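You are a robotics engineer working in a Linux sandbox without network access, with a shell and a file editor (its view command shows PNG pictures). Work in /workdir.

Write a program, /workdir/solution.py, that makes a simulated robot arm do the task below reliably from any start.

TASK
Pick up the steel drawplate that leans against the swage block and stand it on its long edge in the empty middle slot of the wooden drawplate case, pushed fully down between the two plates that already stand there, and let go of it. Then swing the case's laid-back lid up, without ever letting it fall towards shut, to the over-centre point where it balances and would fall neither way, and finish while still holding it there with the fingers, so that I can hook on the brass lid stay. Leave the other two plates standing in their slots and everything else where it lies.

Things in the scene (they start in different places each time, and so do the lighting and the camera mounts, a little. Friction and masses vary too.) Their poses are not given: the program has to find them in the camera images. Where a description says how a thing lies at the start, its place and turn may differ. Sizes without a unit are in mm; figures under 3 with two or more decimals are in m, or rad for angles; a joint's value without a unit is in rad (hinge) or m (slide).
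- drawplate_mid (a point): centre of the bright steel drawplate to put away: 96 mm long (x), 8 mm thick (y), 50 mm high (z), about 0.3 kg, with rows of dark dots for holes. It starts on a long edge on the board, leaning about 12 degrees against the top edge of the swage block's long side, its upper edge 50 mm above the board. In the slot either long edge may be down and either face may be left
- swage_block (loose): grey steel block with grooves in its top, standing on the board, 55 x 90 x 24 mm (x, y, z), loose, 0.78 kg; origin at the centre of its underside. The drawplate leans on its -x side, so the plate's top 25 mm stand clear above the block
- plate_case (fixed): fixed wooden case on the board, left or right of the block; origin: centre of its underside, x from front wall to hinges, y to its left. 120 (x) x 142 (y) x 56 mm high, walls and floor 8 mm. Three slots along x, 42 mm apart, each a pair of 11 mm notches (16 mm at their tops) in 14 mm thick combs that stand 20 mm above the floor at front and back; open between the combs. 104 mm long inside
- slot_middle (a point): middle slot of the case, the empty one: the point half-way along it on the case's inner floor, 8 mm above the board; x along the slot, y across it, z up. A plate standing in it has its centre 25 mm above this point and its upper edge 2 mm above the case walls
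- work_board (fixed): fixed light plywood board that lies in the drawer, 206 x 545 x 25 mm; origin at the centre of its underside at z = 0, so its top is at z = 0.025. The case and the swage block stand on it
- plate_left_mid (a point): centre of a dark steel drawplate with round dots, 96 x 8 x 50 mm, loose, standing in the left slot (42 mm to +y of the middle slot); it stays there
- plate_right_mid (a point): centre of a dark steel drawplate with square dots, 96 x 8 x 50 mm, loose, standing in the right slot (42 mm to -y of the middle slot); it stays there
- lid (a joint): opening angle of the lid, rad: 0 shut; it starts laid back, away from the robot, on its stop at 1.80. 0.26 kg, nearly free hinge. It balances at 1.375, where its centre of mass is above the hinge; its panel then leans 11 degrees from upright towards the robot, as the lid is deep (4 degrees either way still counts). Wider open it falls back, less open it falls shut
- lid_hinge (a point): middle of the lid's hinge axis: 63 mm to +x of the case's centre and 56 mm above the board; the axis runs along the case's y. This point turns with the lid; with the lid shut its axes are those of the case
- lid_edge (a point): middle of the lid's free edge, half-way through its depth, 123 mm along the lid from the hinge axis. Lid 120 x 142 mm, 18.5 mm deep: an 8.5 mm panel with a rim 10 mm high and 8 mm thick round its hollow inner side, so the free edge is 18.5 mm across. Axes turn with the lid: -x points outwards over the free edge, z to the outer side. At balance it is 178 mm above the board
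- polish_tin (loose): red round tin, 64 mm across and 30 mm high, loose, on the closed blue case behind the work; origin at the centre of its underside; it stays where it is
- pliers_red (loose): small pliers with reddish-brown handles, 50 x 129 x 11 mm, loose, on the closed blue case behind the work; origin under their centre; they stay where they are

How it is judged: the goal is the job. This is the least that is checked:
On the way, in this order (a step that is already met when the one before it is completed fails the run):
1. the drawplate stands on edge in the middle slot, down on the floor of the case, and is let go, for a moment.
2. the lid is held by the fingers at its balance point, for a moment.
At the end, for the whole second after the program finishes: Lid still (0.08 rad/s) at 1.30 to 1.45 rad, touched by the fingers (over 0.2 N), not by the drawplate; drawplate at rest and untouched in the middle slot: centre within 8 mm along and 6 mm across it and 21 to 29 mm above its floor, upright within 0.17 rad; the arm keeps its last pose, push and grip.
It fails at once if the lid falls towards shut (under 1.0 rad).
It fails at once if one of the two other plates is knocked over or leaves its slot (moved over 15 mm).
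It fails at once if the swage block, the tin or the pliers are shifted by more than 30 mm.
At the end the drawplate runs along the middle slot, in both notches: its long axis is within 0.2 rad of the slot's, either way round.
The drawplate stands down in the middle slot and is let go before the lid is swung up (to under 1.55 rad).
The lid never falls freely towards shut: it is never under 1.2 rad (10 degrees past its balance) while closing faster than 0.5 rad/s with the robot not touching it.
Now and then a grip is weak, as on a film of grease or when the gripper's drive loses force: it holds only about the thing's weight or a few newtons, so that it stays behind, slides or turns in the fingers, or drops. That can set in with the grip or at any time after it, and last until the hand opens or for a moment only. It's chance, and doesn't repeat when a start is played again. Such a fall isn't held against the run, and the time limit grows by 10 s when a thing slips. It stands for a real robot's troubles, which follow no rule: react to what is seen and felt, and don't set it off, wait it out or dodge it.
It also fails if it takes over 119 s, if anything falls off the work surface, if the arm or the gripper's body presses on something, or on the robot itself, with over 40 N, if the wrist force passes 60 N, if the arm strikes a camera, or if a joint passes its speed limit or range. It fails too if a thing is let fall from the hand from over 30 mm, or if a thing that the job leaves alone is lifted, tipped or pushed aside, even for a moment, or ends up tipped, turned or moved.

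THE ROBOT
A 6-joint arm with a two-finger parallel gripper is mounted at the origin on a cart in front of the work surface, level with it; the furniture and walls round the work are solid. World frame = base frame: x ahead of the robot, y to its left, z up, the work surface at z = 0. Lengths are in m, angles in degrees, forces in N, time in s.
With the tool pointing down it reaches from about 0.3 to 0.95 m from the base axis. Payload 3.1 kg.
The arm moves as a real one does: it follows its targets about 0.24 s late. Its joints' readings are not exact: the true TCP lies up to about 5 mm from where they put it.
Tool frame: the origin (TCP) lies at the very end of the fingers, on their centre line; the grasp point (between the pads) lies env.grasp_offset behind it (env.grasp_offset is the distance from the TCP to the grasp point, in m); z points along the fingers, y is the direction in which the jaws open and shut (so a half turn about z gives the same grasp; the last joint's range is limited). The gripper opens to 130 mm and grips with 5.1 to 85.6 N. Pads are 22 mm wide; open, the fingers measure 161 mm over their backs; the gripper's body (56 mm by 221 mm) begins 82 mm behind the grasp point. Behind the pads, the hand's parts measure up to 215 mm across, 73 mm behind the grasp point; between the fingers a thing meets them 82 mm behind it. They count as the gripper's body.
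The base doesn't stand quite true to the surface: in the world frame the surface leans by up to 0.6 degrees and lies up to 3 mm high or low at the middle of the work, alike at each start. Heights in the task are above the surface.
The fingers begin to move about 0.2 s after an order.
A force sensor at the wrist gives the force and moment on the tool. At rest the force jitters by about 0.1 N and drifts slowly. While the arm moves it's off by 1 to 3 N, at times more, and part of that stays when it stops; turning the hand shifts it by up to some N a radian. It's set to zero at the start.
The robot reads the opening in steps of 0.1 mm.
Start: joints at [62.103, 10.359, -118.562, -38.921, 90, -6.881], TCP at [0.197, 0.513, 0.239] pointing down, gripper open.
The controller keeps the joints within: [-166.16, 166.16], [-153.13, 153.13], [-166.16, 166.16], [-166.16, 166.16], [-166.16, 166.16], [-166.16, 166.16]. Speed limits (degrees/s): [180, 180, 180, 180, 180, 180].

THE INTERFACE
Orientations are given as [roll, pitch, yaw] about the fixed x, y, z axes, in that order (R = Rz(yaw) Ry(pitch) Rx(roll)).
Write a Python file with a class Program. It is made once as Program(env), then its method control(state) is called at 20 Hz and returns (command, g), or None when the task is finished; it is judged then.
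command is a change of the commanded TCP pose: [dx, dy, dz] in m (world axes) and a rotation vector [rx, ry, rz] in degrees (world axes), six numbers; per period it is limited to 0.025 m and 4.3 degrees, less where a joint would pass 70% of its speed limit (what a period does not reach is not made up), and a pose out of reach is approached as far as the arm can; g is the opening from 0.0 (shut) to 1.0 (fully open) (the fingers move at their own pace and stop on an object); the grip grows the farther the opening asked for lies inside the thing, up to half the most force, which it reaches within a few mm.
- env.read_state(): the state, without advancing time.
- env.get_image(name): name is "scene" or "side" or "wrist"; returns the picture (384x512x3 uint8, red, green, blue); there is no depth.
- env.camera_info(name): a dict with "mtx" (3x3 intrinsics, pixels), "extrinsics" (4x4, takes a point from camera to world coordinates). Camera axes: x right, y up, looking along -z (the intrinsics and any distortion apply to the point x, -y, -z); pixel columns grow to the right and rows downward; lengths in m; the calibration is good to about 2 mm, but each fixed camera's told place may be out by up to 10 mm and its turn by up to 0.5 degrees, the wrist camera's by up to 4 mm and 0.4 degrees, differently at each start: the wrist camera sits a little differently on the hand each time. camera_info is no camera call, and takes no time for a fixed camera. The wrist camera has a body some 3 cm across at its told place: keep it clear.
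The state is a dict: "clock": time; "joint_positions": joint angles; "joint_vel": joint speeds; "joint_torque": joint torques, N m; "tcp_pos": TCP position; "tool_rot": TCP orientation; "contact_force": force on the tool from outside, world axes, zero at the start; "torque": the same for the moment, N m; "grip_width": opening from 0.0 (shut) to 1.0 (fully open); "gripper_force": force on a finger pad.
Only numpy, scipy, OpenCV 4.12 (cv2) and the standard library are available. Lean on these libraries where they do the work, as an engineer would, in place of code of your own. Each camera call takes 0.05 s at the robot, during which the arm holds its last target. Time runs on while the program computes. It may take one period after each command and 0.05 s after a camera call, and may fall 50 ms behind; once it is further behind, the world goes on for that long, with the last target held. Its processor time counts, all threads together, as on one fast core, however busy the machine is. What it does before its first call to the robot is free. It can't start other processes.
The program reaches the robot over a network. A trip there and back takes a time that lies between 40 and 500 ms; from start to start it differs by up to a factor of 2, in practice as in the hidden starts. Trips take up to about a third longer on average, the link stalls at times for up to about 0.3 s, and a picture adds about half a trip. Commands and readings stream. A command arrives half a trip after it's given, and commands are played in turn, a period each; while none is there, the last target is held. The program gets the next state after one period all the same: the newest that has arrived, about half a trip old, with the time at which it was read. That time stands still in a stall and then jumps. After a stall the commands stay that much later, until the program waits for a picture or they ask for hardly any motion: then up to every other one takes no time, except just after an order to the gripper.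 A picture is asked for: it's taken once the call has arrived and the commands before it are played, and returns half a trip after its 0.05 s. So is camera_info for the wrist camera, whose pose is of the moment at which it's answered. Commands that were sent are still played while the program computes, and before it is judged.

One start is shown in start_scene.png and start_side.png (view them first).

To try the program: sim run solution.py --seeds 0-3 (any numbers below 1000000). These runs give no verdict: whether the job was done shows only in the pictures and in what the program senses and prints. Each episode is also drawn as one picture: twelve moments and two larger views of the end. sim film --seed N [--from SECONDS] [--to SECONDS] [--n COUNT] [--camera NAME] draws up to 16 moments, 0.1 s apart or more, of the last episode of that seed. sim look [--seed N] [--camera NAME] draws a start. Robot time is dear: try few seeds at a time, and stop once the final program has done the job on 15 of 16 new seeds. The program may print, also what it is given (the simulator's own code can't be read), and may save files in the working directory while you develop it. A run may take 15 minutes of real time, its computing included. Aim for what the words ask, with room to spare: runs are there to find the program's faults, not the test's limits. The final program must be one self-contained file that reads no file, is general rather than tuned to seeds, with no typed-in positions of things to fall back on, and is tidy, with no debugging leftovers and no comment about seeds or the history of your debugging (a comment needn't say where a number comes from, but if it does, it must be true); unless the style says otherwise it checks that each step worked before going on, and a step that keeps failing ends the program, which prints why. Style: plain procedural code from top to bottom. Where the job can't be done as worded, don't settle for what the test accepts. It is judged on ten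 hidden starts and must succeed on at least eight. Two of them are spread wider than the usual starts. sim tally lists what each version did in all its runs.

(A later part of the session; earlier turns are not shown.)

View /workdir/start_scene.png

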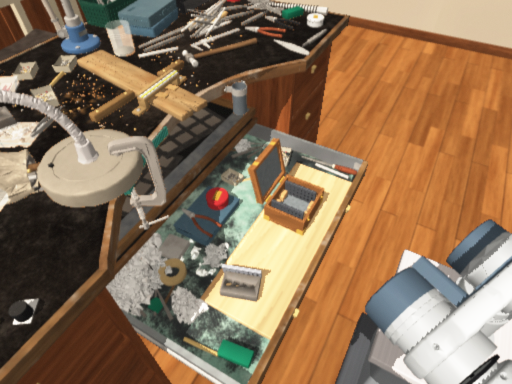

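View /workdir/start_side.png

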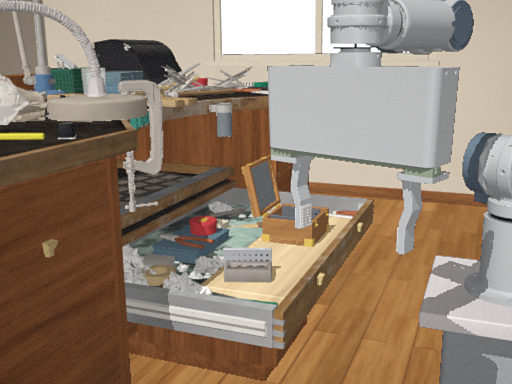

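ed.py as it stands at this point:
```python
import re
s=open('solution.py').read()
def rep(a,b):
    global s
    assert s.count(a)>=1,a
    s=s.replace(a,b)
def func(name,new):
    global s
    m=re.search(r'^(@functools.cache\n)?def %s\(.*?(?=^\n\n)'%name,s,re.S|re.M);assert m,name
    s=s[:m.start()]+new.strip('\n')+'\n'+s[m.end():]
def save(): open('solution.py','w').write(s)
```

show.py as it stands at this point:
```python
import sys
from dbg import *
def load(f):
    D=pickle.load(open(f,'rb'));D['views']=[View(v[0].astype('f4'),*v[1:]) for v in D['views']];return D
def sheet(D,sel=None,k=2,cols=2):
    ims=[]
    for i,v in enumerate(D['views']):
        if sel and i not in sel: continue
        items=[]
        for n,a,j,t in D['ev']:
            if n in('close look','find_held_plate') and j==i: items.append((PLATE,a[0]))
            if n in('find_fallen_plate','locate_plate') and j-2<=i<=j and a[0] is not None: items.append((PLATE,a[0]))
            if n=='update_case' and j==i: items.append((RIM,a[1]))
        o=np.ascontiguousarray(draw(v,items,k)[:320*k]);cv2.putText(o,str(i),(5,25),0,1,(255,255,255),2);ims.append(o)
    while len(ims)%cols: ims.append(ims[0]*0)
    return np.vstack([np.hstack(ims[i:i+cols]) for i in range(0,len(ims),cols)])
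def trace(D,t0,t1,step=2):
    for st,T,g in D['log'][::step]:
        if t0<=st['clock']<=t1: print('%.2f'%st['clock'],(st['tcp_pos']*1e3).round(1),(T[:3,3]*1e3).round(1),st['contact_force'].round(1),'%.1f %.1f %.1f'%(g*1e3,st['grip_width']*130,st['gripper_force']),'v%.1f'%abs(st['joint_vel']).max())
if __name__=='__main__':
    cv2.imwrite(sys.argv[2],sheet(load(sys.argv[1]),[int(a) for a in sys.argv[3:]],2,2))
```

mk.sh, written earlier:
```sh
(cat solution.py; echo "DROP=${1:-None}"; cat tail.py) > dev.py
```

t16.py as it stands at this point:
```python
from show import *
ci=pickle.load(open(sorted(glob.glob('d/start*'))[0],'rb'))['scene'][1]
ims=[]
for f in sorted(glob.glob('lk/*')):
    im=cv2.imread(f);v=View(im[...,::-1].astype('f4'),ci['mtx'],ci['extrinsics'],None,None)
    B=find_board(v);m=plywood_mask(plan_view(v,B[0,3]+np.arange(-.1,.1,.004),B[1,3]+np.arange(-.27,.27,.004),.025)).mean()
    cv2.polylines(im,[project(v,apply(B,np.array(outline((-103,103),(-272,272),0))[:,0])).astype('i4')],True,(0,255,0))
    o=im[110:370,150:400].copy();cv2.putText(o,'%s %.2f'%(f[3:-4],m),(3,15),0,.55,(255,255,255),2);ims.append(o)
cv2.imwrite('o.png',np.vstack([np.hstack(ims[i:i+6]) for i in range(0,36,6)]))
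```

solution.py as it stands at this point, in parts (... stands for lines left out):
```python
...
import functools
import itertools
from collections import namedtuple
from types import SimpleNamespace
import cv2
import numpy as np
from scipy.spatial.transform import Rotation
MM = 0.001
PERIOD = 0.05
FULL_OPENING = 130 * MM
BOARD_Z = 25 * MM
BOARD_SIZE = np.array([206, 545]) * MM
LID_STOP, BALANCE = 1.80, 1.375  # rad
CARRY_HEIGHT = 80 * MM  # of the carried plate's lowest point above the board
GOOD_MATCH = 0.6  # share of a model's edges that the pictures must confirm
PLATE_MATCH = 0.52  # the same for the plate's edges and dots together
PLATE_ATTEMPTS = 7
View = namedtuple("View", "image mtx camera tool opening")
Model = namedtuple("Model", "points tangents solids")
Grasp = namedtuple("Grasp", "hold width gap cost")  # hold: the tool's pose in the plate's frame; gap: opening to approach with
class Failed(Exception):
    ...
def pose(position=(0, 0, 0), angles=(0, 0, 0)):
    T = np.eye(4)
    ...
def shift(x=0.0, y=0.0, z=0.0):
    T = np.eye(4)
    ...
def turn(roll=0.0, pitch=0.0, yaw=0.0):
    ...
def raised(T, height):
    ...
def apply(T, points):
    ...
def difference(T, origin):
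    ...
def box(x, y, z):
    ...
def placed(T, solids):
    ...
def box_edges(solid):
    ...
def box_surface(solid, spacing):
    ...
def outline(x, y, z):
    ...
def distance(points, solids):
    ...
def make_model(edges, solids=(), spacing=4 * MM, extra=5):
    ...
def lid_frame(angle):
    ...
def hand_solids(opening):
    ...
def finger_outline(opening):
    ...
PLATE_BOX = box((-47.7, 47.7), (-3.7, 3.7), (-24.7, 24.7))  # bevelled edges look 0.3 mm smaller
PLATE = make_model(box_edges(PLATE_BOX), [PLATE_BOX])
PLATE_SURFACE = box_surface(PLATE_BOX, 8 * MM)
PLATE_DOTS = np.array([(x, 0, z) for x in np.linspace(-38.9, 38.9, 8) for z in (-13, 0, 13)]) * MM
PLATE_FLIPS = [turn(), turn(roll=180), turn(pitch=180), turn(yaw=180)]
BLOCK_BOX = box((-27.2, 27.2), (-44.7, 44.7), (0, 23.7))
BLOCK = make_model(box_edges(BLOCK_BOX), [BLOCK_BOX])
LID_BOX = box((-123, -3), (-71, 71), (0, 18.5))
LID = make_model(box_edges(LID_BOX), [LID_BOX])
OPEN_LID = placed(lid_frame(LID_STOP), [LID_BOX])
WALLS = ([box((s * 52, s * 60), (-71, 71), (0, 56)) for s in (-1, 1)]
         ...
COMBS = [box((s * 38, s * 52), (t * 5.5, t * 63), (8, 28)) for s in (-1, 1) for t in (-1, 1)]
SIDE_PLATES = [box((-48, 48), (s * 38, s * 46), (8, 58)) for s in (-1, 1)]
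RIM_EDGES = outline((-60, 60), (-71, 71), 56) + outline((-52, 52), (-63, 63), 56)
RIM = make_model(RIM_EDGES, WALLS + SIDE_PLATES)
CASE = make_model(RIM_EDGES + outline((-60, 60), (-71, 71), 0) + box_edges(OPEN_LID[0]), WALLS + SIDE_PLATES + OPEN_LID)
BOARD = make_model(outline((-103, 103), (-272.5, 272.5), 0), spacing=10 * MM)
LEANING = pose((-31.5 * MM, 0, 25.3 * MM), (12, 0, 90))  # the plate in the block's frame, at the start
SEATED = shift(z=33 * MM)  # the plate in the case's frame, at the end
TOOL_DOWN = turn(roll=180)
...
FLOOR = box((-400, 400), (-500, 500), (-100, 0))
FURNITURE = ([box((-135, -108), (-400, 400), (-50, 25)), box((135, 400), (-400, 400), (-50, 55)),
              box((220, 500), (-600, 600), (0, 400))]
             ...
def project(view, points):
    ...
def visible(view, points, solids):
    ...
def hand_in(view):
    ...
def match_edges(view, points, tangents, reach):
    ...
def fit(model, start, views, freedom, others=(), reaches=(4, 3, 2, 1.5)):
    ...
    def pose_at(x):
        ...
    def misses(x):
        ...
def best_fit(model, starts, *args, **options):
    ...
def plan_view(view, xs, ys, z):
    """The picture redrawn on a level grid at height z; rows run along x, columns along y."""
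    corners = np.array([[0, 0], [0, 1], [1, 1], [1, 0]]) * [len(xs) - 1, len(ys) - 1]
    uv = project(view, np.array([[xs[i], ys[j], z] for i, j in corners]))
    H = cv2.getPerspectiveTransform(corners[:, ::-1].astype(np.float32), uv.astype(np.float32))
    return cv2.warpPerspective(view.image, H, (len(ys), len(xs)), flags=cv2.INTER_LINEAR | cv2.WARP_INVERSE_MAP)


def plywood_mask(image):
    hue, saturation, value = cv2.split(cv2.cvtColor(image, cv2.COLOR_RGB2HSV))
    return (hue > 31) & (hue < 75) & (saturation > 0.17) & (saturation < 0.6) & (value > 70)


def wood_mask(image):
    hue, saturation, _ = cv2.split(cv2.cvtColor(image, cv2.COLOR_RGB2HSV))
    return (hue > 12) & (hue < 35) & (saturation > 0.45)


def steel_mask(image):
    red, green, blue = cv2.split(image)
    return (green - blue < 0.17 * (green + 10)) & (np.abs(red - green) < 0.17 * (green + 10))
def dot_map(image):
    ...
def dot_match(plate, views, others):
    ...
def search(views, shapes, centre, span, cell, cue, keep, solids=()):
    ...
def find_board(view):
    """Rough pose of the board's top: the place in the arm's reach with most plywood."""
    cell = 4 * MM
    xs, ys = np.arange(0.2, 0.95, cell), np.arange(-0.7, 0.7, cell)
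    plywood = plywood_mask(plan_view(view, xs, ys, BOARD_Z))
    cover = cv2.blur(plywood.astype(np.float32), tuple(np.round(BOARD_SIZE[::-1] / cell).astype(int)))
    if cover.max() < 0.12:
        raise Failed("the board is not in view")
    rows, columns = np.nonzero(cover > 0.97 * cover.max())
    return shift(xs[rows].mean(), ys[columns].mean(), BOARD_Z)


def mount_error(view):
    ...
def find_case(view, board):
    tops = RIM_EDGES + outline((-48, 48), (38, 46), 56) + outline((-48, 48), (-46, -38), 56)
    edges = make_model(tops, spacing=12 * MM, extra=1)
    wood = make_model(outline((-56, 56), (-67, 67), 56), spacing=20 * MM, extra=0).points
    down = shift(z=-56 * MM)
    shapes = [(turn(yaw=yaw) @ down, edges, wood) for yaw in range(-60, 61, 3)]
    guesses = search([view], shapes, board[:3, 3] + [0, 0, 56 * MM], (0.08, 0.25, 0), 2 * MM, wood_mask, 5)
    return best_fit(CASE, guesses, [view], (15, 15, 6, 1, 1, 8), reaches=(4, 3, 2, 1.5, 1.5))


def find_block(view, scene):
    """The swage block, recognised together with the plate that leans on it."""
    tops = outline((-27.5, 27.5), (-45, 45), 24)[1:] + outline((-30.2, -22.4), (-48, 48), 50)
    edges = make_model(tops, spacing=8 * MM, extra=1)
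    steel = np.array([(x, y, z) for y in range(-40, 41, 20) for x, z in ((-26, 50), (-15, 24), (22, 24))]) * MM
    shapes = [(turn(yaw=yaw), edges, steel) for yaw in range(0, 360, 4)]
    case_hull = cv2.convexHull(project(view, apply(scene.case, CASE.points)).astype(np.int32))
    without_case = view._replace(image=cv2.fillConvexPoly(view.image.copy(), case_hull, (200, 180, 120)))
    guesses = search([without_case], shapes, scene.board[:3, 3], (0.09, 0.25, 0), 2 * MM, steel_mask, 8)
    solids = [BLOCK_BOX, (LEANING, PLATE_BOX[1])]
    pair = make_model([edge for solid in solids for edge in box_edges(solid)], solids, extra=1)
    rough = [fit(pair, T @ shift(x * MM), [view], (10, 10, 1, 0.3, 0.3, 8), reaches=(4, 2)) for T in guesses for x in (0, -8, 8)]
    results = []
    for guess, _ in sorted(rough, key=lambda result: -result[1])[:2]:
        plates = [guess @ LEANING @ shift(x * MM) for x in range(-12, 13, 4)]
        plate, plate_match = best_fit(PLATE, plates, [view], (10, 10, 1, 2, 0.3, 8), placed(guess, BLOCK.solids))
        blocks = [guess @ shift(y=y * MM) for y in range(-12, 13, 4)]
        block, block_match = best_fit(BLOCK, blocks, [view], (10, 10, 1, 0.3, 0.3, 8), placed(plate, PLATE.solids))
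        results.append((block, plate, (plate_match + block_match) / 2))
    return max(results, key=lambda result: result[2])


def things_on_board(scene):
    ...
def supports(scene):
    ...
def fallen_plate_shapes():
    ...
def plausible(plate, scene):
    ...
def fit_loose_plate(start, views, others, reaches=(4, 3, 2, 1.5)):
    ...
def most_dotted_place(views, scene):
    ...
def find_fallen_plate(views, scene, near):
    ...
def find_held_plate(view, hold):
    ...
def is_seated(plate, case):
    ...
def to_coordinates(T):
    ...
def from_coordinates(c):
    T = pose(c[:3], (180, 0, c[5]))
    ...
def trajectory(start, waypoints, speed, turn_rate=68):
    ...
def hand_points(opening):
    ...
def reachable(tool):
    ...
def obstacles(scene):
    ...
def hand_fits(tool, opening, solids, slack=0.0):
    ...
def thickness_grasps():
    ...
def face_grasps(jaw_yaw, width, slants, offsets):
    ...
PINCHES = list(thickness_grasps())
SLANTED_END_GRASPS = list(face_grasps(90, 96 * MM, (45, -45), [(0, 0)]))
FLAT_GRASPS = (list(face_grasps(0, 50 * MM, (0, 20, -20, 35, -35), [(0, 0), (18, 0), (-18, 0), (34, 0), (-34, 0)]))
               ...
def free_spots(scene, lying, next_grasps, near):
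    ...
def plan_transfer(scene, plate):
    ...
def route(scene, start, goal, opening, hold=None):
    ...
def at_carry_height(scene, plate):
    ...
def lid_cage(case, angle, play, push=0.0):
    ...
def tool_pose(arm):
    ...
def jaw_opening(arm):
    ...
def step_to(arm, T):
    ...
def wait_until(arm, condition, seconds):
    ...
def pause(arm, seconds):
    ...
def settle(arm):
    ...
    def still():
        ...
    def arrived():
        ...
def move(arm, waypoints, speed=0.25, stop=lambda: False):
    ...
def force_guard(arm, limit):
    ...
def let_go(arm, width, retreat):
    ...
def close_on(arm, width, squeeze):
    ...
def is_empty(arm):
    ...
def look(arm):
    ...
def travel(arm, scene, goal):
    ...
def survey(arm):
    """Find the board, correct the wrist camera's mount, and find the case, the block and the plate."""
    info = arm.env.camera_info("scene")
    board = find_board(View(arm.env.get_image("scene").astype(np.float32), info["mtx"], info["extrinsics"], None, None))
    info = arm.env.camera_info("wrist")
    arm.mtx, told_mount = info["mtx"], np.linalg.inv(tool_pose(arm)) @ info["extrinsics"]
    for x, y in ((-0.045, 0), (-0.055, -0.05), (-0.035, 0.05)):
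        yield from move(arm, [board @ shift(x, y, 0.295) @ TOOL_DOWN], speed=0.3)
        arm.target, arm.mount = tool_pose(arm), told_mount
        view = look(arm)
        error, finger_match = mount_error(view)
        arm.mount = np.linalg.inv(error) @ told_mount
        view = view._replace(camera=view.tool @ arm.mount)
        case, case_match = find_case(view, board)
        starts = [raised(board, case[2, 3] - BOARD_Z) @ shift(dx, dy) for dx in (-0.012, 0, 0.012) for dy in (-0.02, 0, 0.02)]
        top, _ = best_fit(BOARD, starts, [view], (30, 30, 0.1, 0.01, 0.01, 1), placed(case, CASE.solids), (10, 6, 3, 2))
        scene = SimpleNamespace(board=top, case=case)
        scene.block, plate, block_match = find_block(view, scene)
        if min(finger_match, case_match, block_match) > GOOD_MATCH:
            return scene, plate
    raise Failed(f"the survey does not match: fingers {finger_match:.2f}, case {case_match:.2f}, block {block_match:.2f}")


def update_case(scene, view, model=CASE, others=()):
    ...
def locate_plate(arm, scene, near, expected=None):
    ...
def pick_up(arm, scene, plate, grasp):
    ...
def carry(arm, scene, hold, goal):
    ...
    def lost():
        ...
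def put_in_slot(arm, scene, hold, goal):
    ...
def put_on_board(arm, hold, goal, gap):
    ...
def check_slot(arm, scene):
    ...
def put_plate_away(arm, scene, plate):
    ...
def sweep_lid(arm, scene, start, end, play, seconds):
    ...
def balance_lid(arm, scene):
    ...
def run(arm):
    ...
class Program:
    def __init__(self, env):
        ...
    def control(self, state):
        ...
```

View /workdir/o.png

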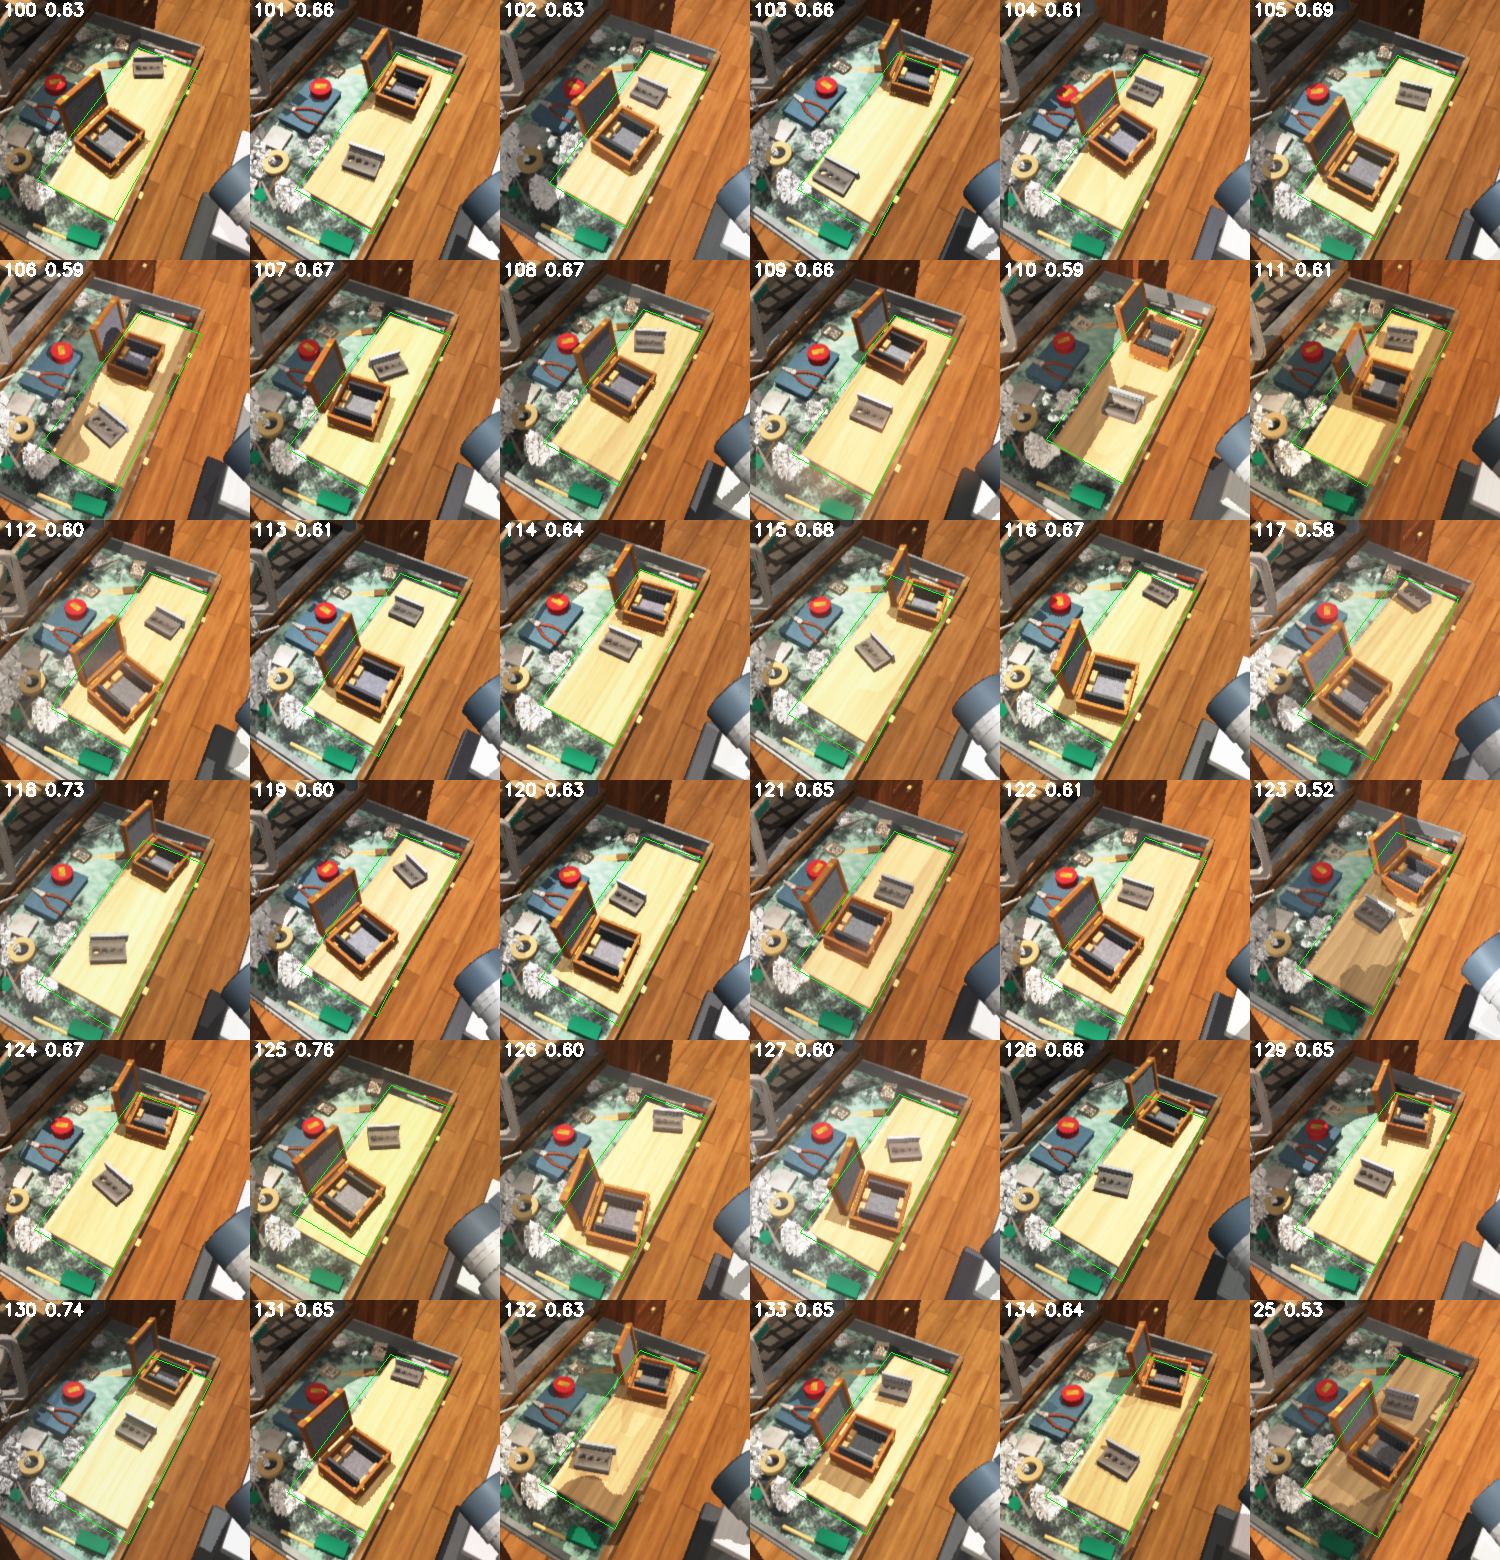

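```bash
cd /workdir; python3 - <<'E'
from ed import *
func('plywood_mask','''
def plywood_mask(image):
    """Yellower and paler than the orange woods round it, whatever the light's tint."""
    hue, saturation, value = cv2.split(cv2.cvtColor(image, cv2.COLOR_RGB2HSV))
    orange = (hue > 12) & (hue < 38) & (saturation > 0.55) & (value > 70)
    return ((hue > np.median(hue[orange]) + 4) & (hue < 75) & (value > 70)
            & (saturation > 0.17) & (saturation < np.median(saturation[orange]) - 0.09))
''')
rep('''        case, case_match = find_case(view, board)
''','''        board = find_board(view)
        case, case_match = find_case(view, board)
''')
rep("(0.08, 0.25, 0)","(0.08, 0.26, 0)");rep("(0.09, 0.25, 0)","(0.1, 0.27, 0)")
save()
E
python3 t16.py; cat > t17.py <<'E'
from show import *
for f in sorted(glob.glob('d/[rs]_*')):
    V=load(f)['views']
    if V: print(find_board(V[0])[:2,3],end=' ')
E
python3 t17.py; python3 - <<'E'
from show import *
ci=pickle.load(open(sorted(glob.glob('d/start*'))[0],'rb'))['scene'][1]
print(np.array([find_board(View(cv2.imread(f)[...,::-1].astype('f4'),ci['mtx'],ci['extrinsics'],None,None))[:2,3] for f in sorted(glob.glob('lk/*'))]).T.round(2))
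E
sh mk.sh; sim run dev.py --seeds 25,123,111,125,114,104,103,110 | grep -v "drawn\|pick_up\|carry None\|close_on True\|check_slot True"
```

```text
[ 0.4485 -0.027 ] [ 0.4481 -0.0271] [ 0.4485 -0.0289] [ 0.4543 -0.0264] [ 0.4523 -0.0317] [ 0.4459 -0.0353] [ 0.4488 -0.0242] [ 0.4477 -0.0295] [ 0.451  -0.0301] [ 0.4461 -0.0276] [ 0.4489 -0.0299] [ 0.452  -0.0231] [ 0.4482 -0.026 ] [ 0.4497 -0.0321] [[ 0.5   0.47  0.46  0.46  0.46  0.46  0.48  0.48  0.48  0.46  0.48  0.51  0.45  0.45  0.49  0.47  0.49  0.45  0.46  0.45  0.46  0.47  0.46  0.46  0.49  0.5   0.46  0.45  0.46  0.47  0.44  0.48
   0.48  0.48  0.45  0.45]
 [-0.01 -0.   -0.02 -0.    0.01  0.01  0.    0.01 -0.01  0.02 -0.02 -0.01 -0.01 -0.   -0.    0.02  0.    0.01  0.04 -0.    0.02 -0.    0.02 -0.    0.01 -0.01  0.01 -0.    0.01 -0.    0.01  0.02
  -0.    0.01  0.02 -0.  ]]
seed 25: ran (43.02 s, 1.26 s of it while the program computed)
  peaks (forces smoothed over 0.04 s; joint_speed as a share of its limit): {'wrist_N': 13.55, 'joint_speed': 0.38}
  printed:
    5.3 v0 mount_error [-0.  -1.6 -1.5][ 0.   0.  -0.2] 0.95
    5.3 v0 find_case [425.6  75.5  23.4][ 0.   0.3 -3.6] 0.80
    5.3 v0 find_block [464.  -87.9  23.5][  0.  -0. 102.] [ 474.  -117.8   48.6][  10.3    0.1 -168. ] 0.89
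    5.3 v0 plan_transfer slot w8 c0.0 [425.8  75.5  56.4][ -0.   -0.3 176.4]
    9.2 v1 close look [ 473.1 -119.3   48.9][   9.9    0.  -168.2] 0.76 moved [1.2 1.4 0. ][-0.4 -0.1 -0.2]
    17.6 v2 find_held_plate [425.7  75.4 128.3][ -0.1  -0.4 176.4] rel [0.2 0.1 0. ][ 0.  -0.1 -0. ]
    17.6 v2 update_case True [424.5  73.9  23.6][ 0.1  0.3 -3.6]
    24.0 v2 let_go [-4.1  0.3 13.1] [ 0.002 -0.     0.002] 7.95 9.75
    27.7 v3 update_case True [424.6  74.2  23.4][ 0.   0.3 -3.6]
    31.4 v4 update_case True [425.1  73.1  22.2][-0.2  0.2 -3.6]
    31.4 v4 is_seated True [ 1.8  1.5 32.7][ 1.8 -0.7 -0.1]
       dots [0.55 0.   0.55]
    41.4 v5 update_case True [424.6  72.8  22.9][-0.3  0.2 -3.8]
    The plate is in its slot and the lid is held at 1.380 rad.
    d/s_223139355.pkl
seed 123: ran (42.44 s, 1.2 s of it while the program computed)
  peaks (forces smoothed over 0.04 s; joint_speed as a share of its limit): {'wrist_N': 17.5, 'joint_speed': 0.39}
  printed:
    5.4 v0 mount_error [ 1.1  0.6 -2.3][ 0.   0.  -0.1] 0.94
    5.4 v0 find_case [ 424.5 -131.4   23.8][-0.1  0.3 -8.7] 0.81
    5.4 v0 find_block [466.   34.9  23.9][ 0.  0. 81.] [457.5   4.5  49.2][ 12.3  -0.  170.8] 0.83
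    5.4 v0 plan_transfer slot w8 c0.0 [ 424.7 -131.4   56.8][  0.1  -0.3 171.3]
    9.2 v1 close look [457.    3.   49.5][ 12.7  -0.1 171. ] 0.83 moved [0.3 1.6 0. ][ 0.5 -0.   0.2]
    17.4 v2 find_held_plate [ 424.7 -131.3  128.8][  0.2  -0.5 171.4] rel [ 0.1 -0.2  0.1][ 0.1 -0.3  0. ]
    17.4 v2 update_case True [ 424.1 -132.3   24.9][-0.2  0.3 -8.7]
    23.6 v2 let_go [-3.   1.3 16.5] [ 0.002 -0.001  0.003] 7.95 9.57
    27.3 v3 update_case True [ 424.  -132.1   24.4][-0.2  0.3 -8.6]
    30.9 v4 update_case True [ 423.9 -133.    24.4][-0.2  0.3 -8.7]
    30.9 v4 is_seated True [ 2.2  0.2 32.8][ 0.9 -0.7 -0.2]
       dots [0.76 0.   0.73]
    40.8 v5 update_case True [ 423.9 -133.1   25. ][-0.2  0.3 -8.8]
    The plate is in its slot and the lid is held at 1.376 rad.
    d/s_223135323.pkl
seed 111: stopped at 3.84 s: the force at the wrist passed 60 N (3.84 s)
  peaks (forces smoothed over 0.04 s; joint_speed as a share of its limit): {'wrist_N': 65.01, 'joint_speed': 0.47}
seed 125: ran (39.5 s, 1.15 s of it while the program computed)
  peaks (forces smoothed over 0.04 s; joint_speed as a share of its limit): {'wrist_N': 11.31, 'joint_speed': 0.44}
  printed:
    4.9 v0 mount_error [ 1.8  2.3 -1.3][ 0. -0.  0.] 0.94
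    4.9 v0 find_case [452.6 121.8  24. ][-0.1  0.3 -9. ] 0.84
    4.9 v0 find_block [ 466.3 -100.6   24.1][ -0.   -0.  123.3] [ 482.  -128.3   49.3][  12.1   -0.  -146.8] 0.89
    4.9 v0 plan_transfer slot w8 c0.0 [452.8 121.8  57. ][  0.1  -0.3 171. ]
    8.3 v1 close look [ 482.  -129.    49.5][  11.6   -0.1 -147. ] 0.88 moved [0.3 0.6 0. ][-0.4 -0.1 -0.2]
    16.1 v2 find_held_plate [453.2 121.6 128.8][  0.2  -0.7 171. ] rel [-0.4  0.2 -0.1][ 0.1 -0.4  0. ]
    16.1 v2 update_case True [452.3 120.5  23.3][-0.2  0.6 -9. ]
    22.3 v2 let_go [-3.5 -3.2 10.9] [0.002 0.    0.002] 7.95 9.75
    25.6 v3 update_case True [452.1 120.8  23.2][-0.2  0.6 -9. ]
    28.9 v4 update_case True [452.4 121.   22.4][-0.2  0.5 -8.9]
    28.9 v4 is_seated True [ 1.5  0.8 32.3][-0.3 -0.9 -0.1]
       dots [0.96 0.   0.93]
    38.0 v5 update_case True [452.3 120.7  22.8][-0.2  0.5 -8.8]
    The plate is in its slot and the lid is held at 1.375 rad.
    d/s_223132074.pkl
seed 114: ran (38.85 s, 1.11 s of it while the program computed)
  peaks (forces smoothed over 0.04 s; joint_speed as a share of its limit): {'wrist_N': 13.2, 'joint_speed': 0.39}
  printed:
    4.9 v0 mount_error [0.5 1.  1.5][ 0.   0.  -0.1] 0.92
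    4.9 v0 find_case [ 443.5 -145.7   23.9][0.1 0.3 6.3] 0.79
    4.9 v0 find_block [465.2  14.7  24. ][ 0.   0.  90.9] [460.5 -17.3  49.3][  12.5   -0.  -178.9] 0.84
    4.9 v0 plan_transfer slot w8 c0.0 [ 443.6 -145.7   56.9][  -0.1   -0.3 -173.7]
    8.4 v1 close look [459.7 -17.6  49.4][  11.8   -0.1 -178.8] 0.87 moved [0.8 0.4 0. ][-0.7 -0.1  0.1]
    15.8 v2 find_held_plate [ 443.8 -146.   128.8][  -0.    -0.4 -173.8] rel [-0.1  0.2 -0.1][ 0.1 -0.1 -0. ]
    15.8 v2 update_case True [ 443.8 -146.3   24.9][-0.   0.3  6.1]
    21.5 v2 let_go [-4.8 -0.1 12.4] [ 0.002 -0.001  0.002] 7.95 9.57
    24.8 v3 update_case True [ 443.5 -146.1   24.7][-0.   0.4  6.1]
    28.1 v4 update_case True [ 443.6 -146.8   24.7][-0.2  0.4  6.1]
    28.1 v4 is_seated True [ 1.8 -0.2 31.9][ 1.   0.  -0.2]
       dots [0.94 0.   0.94]
    37.3 v5 update_case True [ 443.2 -146.8   24.6][-0.3  0.4  6.1]
    The plate is in its slot and the lid is held at 1.379 rad.
    d/s_223138793.pkl
seed 104: ran (38.67 s, 1.15 s of it while the program computed)
  peaks (forces smoothed over 0.04 s; joint_speed as a share of its limit): {'wrist_N': 21.11, 'joint_speed': 0.37}
  printed:
    4.7 v0 mount_error [-0.3  0.2 -1.7][0. 0. 0.] 0.95
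    4.7 v0 find_case [453.4  42.7  24.4][ -0.2   0.2 -10.3] 0.81
    4.7 v0 find_block [ 480.6 -146.7   24.4][ 0.   0.  88.5] [ 476.1 -177.7   49.6][ 12.1  -0.  178.6] 0.77
    4.7 v0 plan_transfer slot w8 c0.0 [453.5  42.7  57.4][  0.2  -0.2 169.7]
    8.1 v1 close look [ 475.7 -178.3   49.8][ 12.6  -0.1 178.6] 0.84 moved [0.5 0.6 0.1][ 0.6 -0.1  0.1]
    15.7 v2 find_held_plate [454.7  42.  129.1][  0.3  -0.5 169.6] rel [-1.1  0.  -0.1][ 0.1 -0.3 -0. ]
    15.7 v2 update_case True [453.   42.5  23.8][ -0.3   0.3 -10.4]
    21.5 v2 let_go [-6.7 -1.2 19.8] [0.003 0.    0.003] 7.95 9.52
    24.8 v3 update_case True [452.8  42.6  23.2][ -0.3   0.4 -10.4]
    28.1 v4 update_case True [452.1  42.4  23.6][ -0.3   0.5 -10.3]
    28.1 v4 is_seated True [ 2.9  0.5 33.2][ 0.2 -0.8 -0.1]
       dots [0.91 0.   0.91]
    37.1 v5 update_case True [452.   41.9  24.1][ -0.3   0.5 -10.4]
    The plate is in its slot and the lid is held at 1.375 rad.
    d/s_223169677.pkl
seed 103: ran (41.94 s, 1.09 s of it while the program computed)
  peaks (forces smoothed over 0.04 s; joint_speed as a share of its limit): {'wrist_N': 20.3, 'joint_speed': 0.39}
  printed:
    5.0 v0 mount_error [-0.1  2.8 -0.8][-0.   0.   0.1] 0.93
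    5.0 v0 find_case [ 454.2 -195.7   24.5][ 0.   0.6 10.7] 0.83
    5.0 v0 find_block [481.8 202.7  24.5][-0.  0. 92.] [478.2 171.5  49.8][  12.3   -0.  -177.8] 0.84
    5.0 v0 plan_transfer slot w8 c0.0 [ 454.6 -195.7   57.5][  -0.    -0.6 -169.3]
    8.8 v1 close look [478.9 171.8  49.6][  12.8    0.1 -177.4] 0.87 moved [-0.7 -0.3 -0.1][0.4 0.2 0.3]
    18.1 v2 find_held_plate [ 454.7 -196.   129.7][   0.    -0.9 -169.3] rel [ 0.   0.3 -0. ][ 0.1 -0.3  0. ]
    18.1 v2 update_case True [ 454.8 -196.3   24.9][-0.   0.7 10.6]
    24.1 v2 let_go [-6.3  1.9 19.2] [ 0.003 -0.002  0.003] 7.95 9.82
    27.5 v3 update_case True [ 454.8 -196.2   24.8][-0.1  0.7 10.6]
    30.9 v4 update_case True [ 454.8 -195.7   24.1][-0.1  0.6 10.6]
    30.9 v4 is_seated True [ 1.6 -1.3 32.9][ 0.3 -0.6 -0.1]
       dots [0.8  0.   0.79]
    40.4 v5 update_case True [ 454.9 -196.    24.7][-0.1  0.6 10.7]
    The plate is in its slot and the lid is held at 1.376 rad.
    d/s_223176099.pkl
seed 110: ran (38.18 s, 1.22 s of it while the program computed)
  peaks (forces smoothed over 0.04 s; joint_speed as a share of its limit): {'wrist_N': 16.54, 'joint_speed': 0.39}
  printed:
    4.7 v0 mount_error [-0.5  1.  -2.8][ 0.  0. -0.] 0.95
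    4.7 v0 find_case [ 443.  -155.    24.2][-0.   0.2  0.4] 0.80
    4.7 v0 find_block [438.2  84.5  24.2][-0.   0.  97.2] [439.8  53.5  49.5][  12.3   -0.  -172.7] 0.88
    4.7 v0 plan_transfer slot w8 c0.0 [ 443.2 -155.    57.2][   0.    -0.2 -179.6]
    8.0 v1 close look [439.1  52.4  49.6][  12.8   -0.1 -172.5] 0.88 moved [ 0.8  1.  -0.1][ 0.5 -0.   0.2]
    15.5 v2 find_held_plate [ 443.2 -155.1  129.2][   0.1   -0.3 -179.6] rel [ 0. -0.  0.][ 0.1 -0.   0. ]
    15.5 v2 update_case True [ 443.1 -155.9   24.9][-0.1  0.2  0.3]
    21.3 v2 let_go [-7.2  0.6 15.8] [ 0.002 -0.001  0.003] 7.95 9.55
    24.5 v3 update_case True [ 443.2 -155.7   24.9][-0.2  0.2  0.3]
    27.7 v4 update_case True [ 442.7 -156.2   24.8][-0.2  0.3  0.3]
    27.7 v4 is_seated True [ 1.9 -0.3 31.9][0.9 1.4 0.1]
       dots [0.59 0.   0.57]
    36.7 v5 update_case True [ 442.4 -156.4   24.9][-0.3  0.3  0.3]
    The plate is in its slot and the lid is held at 1.379 rad.
    d/s_223174594.pkl
8 run
```

```bash
cd /workdir; cat > p2.py <<'E'
import pickle,time
class Program:
    def __init__(s,env): s.env=env
    def control(s,st):
        pickle.dump({n:(s.env.get_image(n),s.env.camera_info(n)) for n in('scene','side')},open('d/sc_%d.pkl'%(time.time()*1000%1e9),'wb'))
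E
sim run p2.py --seeds 111 | head -1; cat > t18.py <<'E'
from show import *
rows=[]
for f in sorted(glob.glob('d/sc_*'))+sorted(glob.glob('d/start*'))[:1]:
    im,ci=pickle.load(open(f,'rb'))['scene'];v=View(im.astype('f4'),ci['mtx'],ci['extrinsics'],None,None)
    print(find_board(v)[:3,3])
    p=plan_view(v,np.arange(0.2,.95,.004),np.arange(-.7,.7,.004),.025)
    rows.append(cv2.resize(np.hstack([p[::-1,::-1,::-1],np.dstack([plywood_mask(p)[::-1,::-1]*255]*3)]).astype('u1'),None,fx=2,fy=2))
cv2.imwrite('o.png',np.vstack(rows))
E
python3 t18.py
```

View /workdir/o.png

```text
seed 111: ran (2.58 s)
[ 0.8998 -0.1327  0.025 ]
[ 0.4509 -0.0274  0.025 ]
```

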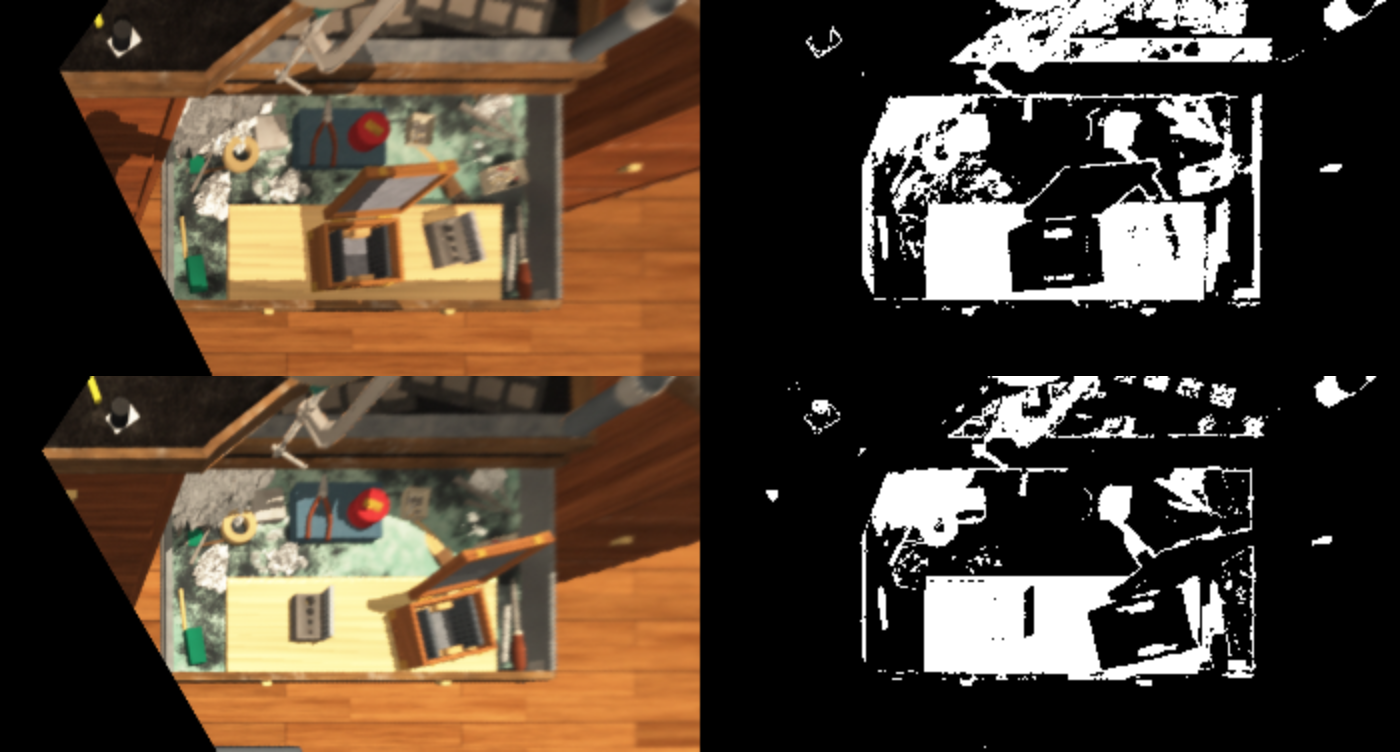

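```bash
cd /workdir; python3 - <<'E'
from ed import *
func('plywood_mask','''
def plywood_map(image):
    """From 0 to 1: yellower than the grey things and than the orange woods, whatever the light's tint."""
    hue, saturation, value = cv2.split(cv2.cvtColor(image, cv2.COLOR_RGB2HSV))
    orange = (hue > 12) & (hue < 38) & (saturation > 0.55) & (value > 70)
    yellow = (hue > np.median(hue[orange]) + 4) & (hue < 75) & (saturation < np.median(saturation[orange]) - 0.07)
    return yellow * np.clip((image[..., 1] - image[..., 2] - 22) / 22, 0, 1)
''')
rep("plywood = plywood_mask(","plywood = plywood_map(")
rep("np.arange(0.2, 0.95, cell), np.arange(-0.7, 0.7, cell)","np.arange(0.2, 0.7, cell), np.arange(-0.6, 0.6, cell)")
rep("cv2.blur(plywood.astype(np.float32), tuple(np.round(BOARD_SIZE[::-1] / cell).astype(int)))","cv2.blur(plywood, tuple(np.round(BOARD_SIZE[::-1] / cell).astype(int)), borderType=cv2.BORDER_CONSTANT)")
rep("the place in the arm's reach with most plywood","the place in front of the robot with most plywood")
save()
E
sed -i 's/plywood_mask/plywood_map/' t16.py t18.py; python3 t18.py; python3 - <<'E'
from show import *
ci=pickle.load(open(sorted(glob.glob('d/start*'))[0],'rb'))['scene'][1]
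R=[]
for f in sorted(glob.glob('lk/*')):
  for gain in ([1,1,1],[1.08,1,.88],[.92,1,1.1],[.6,.6,.6],[.95,1.03,.95]):
    v=View((cv2.imread(f)[...,::-1].astype('f4')*gain).clip(0,255).astype('f4'),ci['mtx'],ci['extrinsics'],None,None)
    try: R.append(find_board(v)[:2,3])
    except Failed: R.append([np.nan]*2);print('fail',f,gain)
R=np.array(R).reshape(-1,5,2);print(np.nanmin(R,0).T,np.nanmax(R,0).T)
for f in sorted(glob.glob('d/s_*')):
    D=load(f);V=D['views']
    if not V: continue
    v=V[0];B,P=[a for n,a,j,t in D['ev'] if n=='find_block'][0][:2]
    def col(T,p): uv=project(v,apply(T,np.array(p)*MM)).round().astype(int);c=np.median(v.image[uv[:,1],uv[:,0]],0);return c,'%.2f %.2f'%((c[1]-c[2])/(c[1]+10),(c[0]-c[1])/(c[1]+10))
    b=v.image[335:].mean((0,1))
    print(find_board(v)[:2,3],'body',b.round(),(b/b[1]).round(2),'block',*col(B,[(18,y,24) for y in range(-30,31,10)]),'plate',*col(P,[(y,0,25) for y in range(-30,31,10)]),'board',*col(B,[(y,60,0) for y in range(-20,21,10)]))
E
```

```text
[ 0.4463 -0.0292  0.025 ]
[ 0.4516 -0.023   0.025 ]
[[ 0.4446  0.4476  0.4418  0.4437  0.4422]
 [-0.021  -0.014  -0.0237 -0.0236 -0.0211]] [[0.4967 0.5024 0.4948 0.4944 0.4954]
 [0.035  0.1217 0.0242 0.0335 0.0311]]
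[ 0.452  -0.0314] body [93. 94. 90.] [0.99 1.   0.96] block [152. 141. 129.] 0.08 0.07 plate [139. 137. 128.] 0.06 0.01 board [236. 206. 163.] 0.20 0.14
[ 0.4448 -0.0395] body [128. 125. 121.] [1.03 1.   0.97] block [147. 136. 126.] 0.07 0.08 plate [208. 202. 196.] 0.03 0.03 board [198. 171. 126.] 0.25 0.15
[ 0.4489 -0.0262] body [74. 75. 74.] [0.99 1.   0.99] block [143. 137. 126.] 0.07 0.04 plate [204. 208. 201.] 0.03 -0.02 board [164. 145. 103.] 0.27 0.12
[ 0.447  -0.0299] body [105. 101.  93.] [1.04 1.   0.91] block [150. 137. 117.] 0.14 0.09 plate [216. 206. 197.] 0.04 0.05 board [234. 206. 144.] 0.29 0.13
[ 0.4517 -0.0302] body [74. 73. 70.] [1.01 1.   0.96] block [150. 140. 129.] 0.07 0.07 plate [193. 190. 185.] 0.03 0.01 board [226. 208. 158.] 0.23 0.08
[ 0.4486 -0.028 ] body [79. 79. 75.] [1.   1.   0.95] block [130. 120. 108.] 0.09 0.08 plate [167. 164. 159.] 0.03 0.02 board [197. 172. 125.] 0.26 0.14
[ 0.4485 -0.03  ] body [67. 65. 62.] [1.03 1.   0.94] block [131. 123. 107.] 0.12 0.06 plate [109. 107. 102.] 0.04 0.02 board [207. 197. 144.] 0.26 0.05
[ 0.4522 -0.0236] body [75. 75. 73.] [1.   1.   0.97] block [135. 126. 116.] 0.07 0.07 plate [177. 173. 168.] 0.03 0.02 board [205. 205. 158.] 0.22 0.00
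[ 0.4482 -0.026 ] body [74. 75. 74.] [0.98 1.   0.98] block [95. 89. 83.] 0.06 0.06 plate [126. 126. 125.] 0.01 0.00 board [229. 200. 159.] 0.20 0.14
[ 0.4503 -0.0322] body [85. 85. 83.] [1.01 1.   0.98] block [152. 144. 133.] 0.07 0.05 plate [190. 189. 185.] 0.02 0.01 board [221. 194. 150.] 0.22 0.13
[ 0.4494 -0.0333] body [58. 56. 52.] [1.04 1.   0.93] block [149. 137. 119.] 0.12 0.08 plate [203. 194. 184.] 0.05 0.04 board [158. 130.  85.] 0.32 0.20
[ 0.4493 -0.027 ] body [130. 129. 123.] [1.01 1.   0.95] block [92. 86. 78.] 0.08 0.06 plate [197. 198. 187.] 0.05 -0.00 board [163. 137.  99.] 0.26 0.18
[ 0.4494 -0.0276] body [83. 83. 77.] [1.01 1.   0.93] block [151. 140. 126.] 0.09 0.07 plate [217. 212. 200.] 0.05 0.02 board [222. 200. 149.] 0.24 0.10
[ 0.4504 -0.0205] body [166. 163. 155.] [1.02 1.   0.95] block [111. 102.  92.] 0.09 0.08 plate [162. 154. 149.] 0.03 0.05 board [173. 149. 109.] 0.25 0.15
[ 0.4475 -0.028 ] body [90. 90. 86.] [1.   1.   0.95] block [141. 131. 116.] 0.11 0.07 plate [181. 178. 170.] 0.04 0.02 board [212. 188. 138.] 0.25 0.12
[ 0.4437 -0.0283] body [108. 105. 101.] [1.03 1.   0.95] block [137. 126. 110.] 0.12 0.08 plate [188. 189. 178.] 0.06 -0.01 board [229. 198. 148.] 0.24 0.15
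[ 0.4448 -0.0289] body [64. 65. 64.] [0.98 1.   0.99] block [147. 142. 130.] 0.08 0.03 plate [195. 195. 188.] 0.03 0.00 board [218. 216. 167.] 0.22 0.01
```

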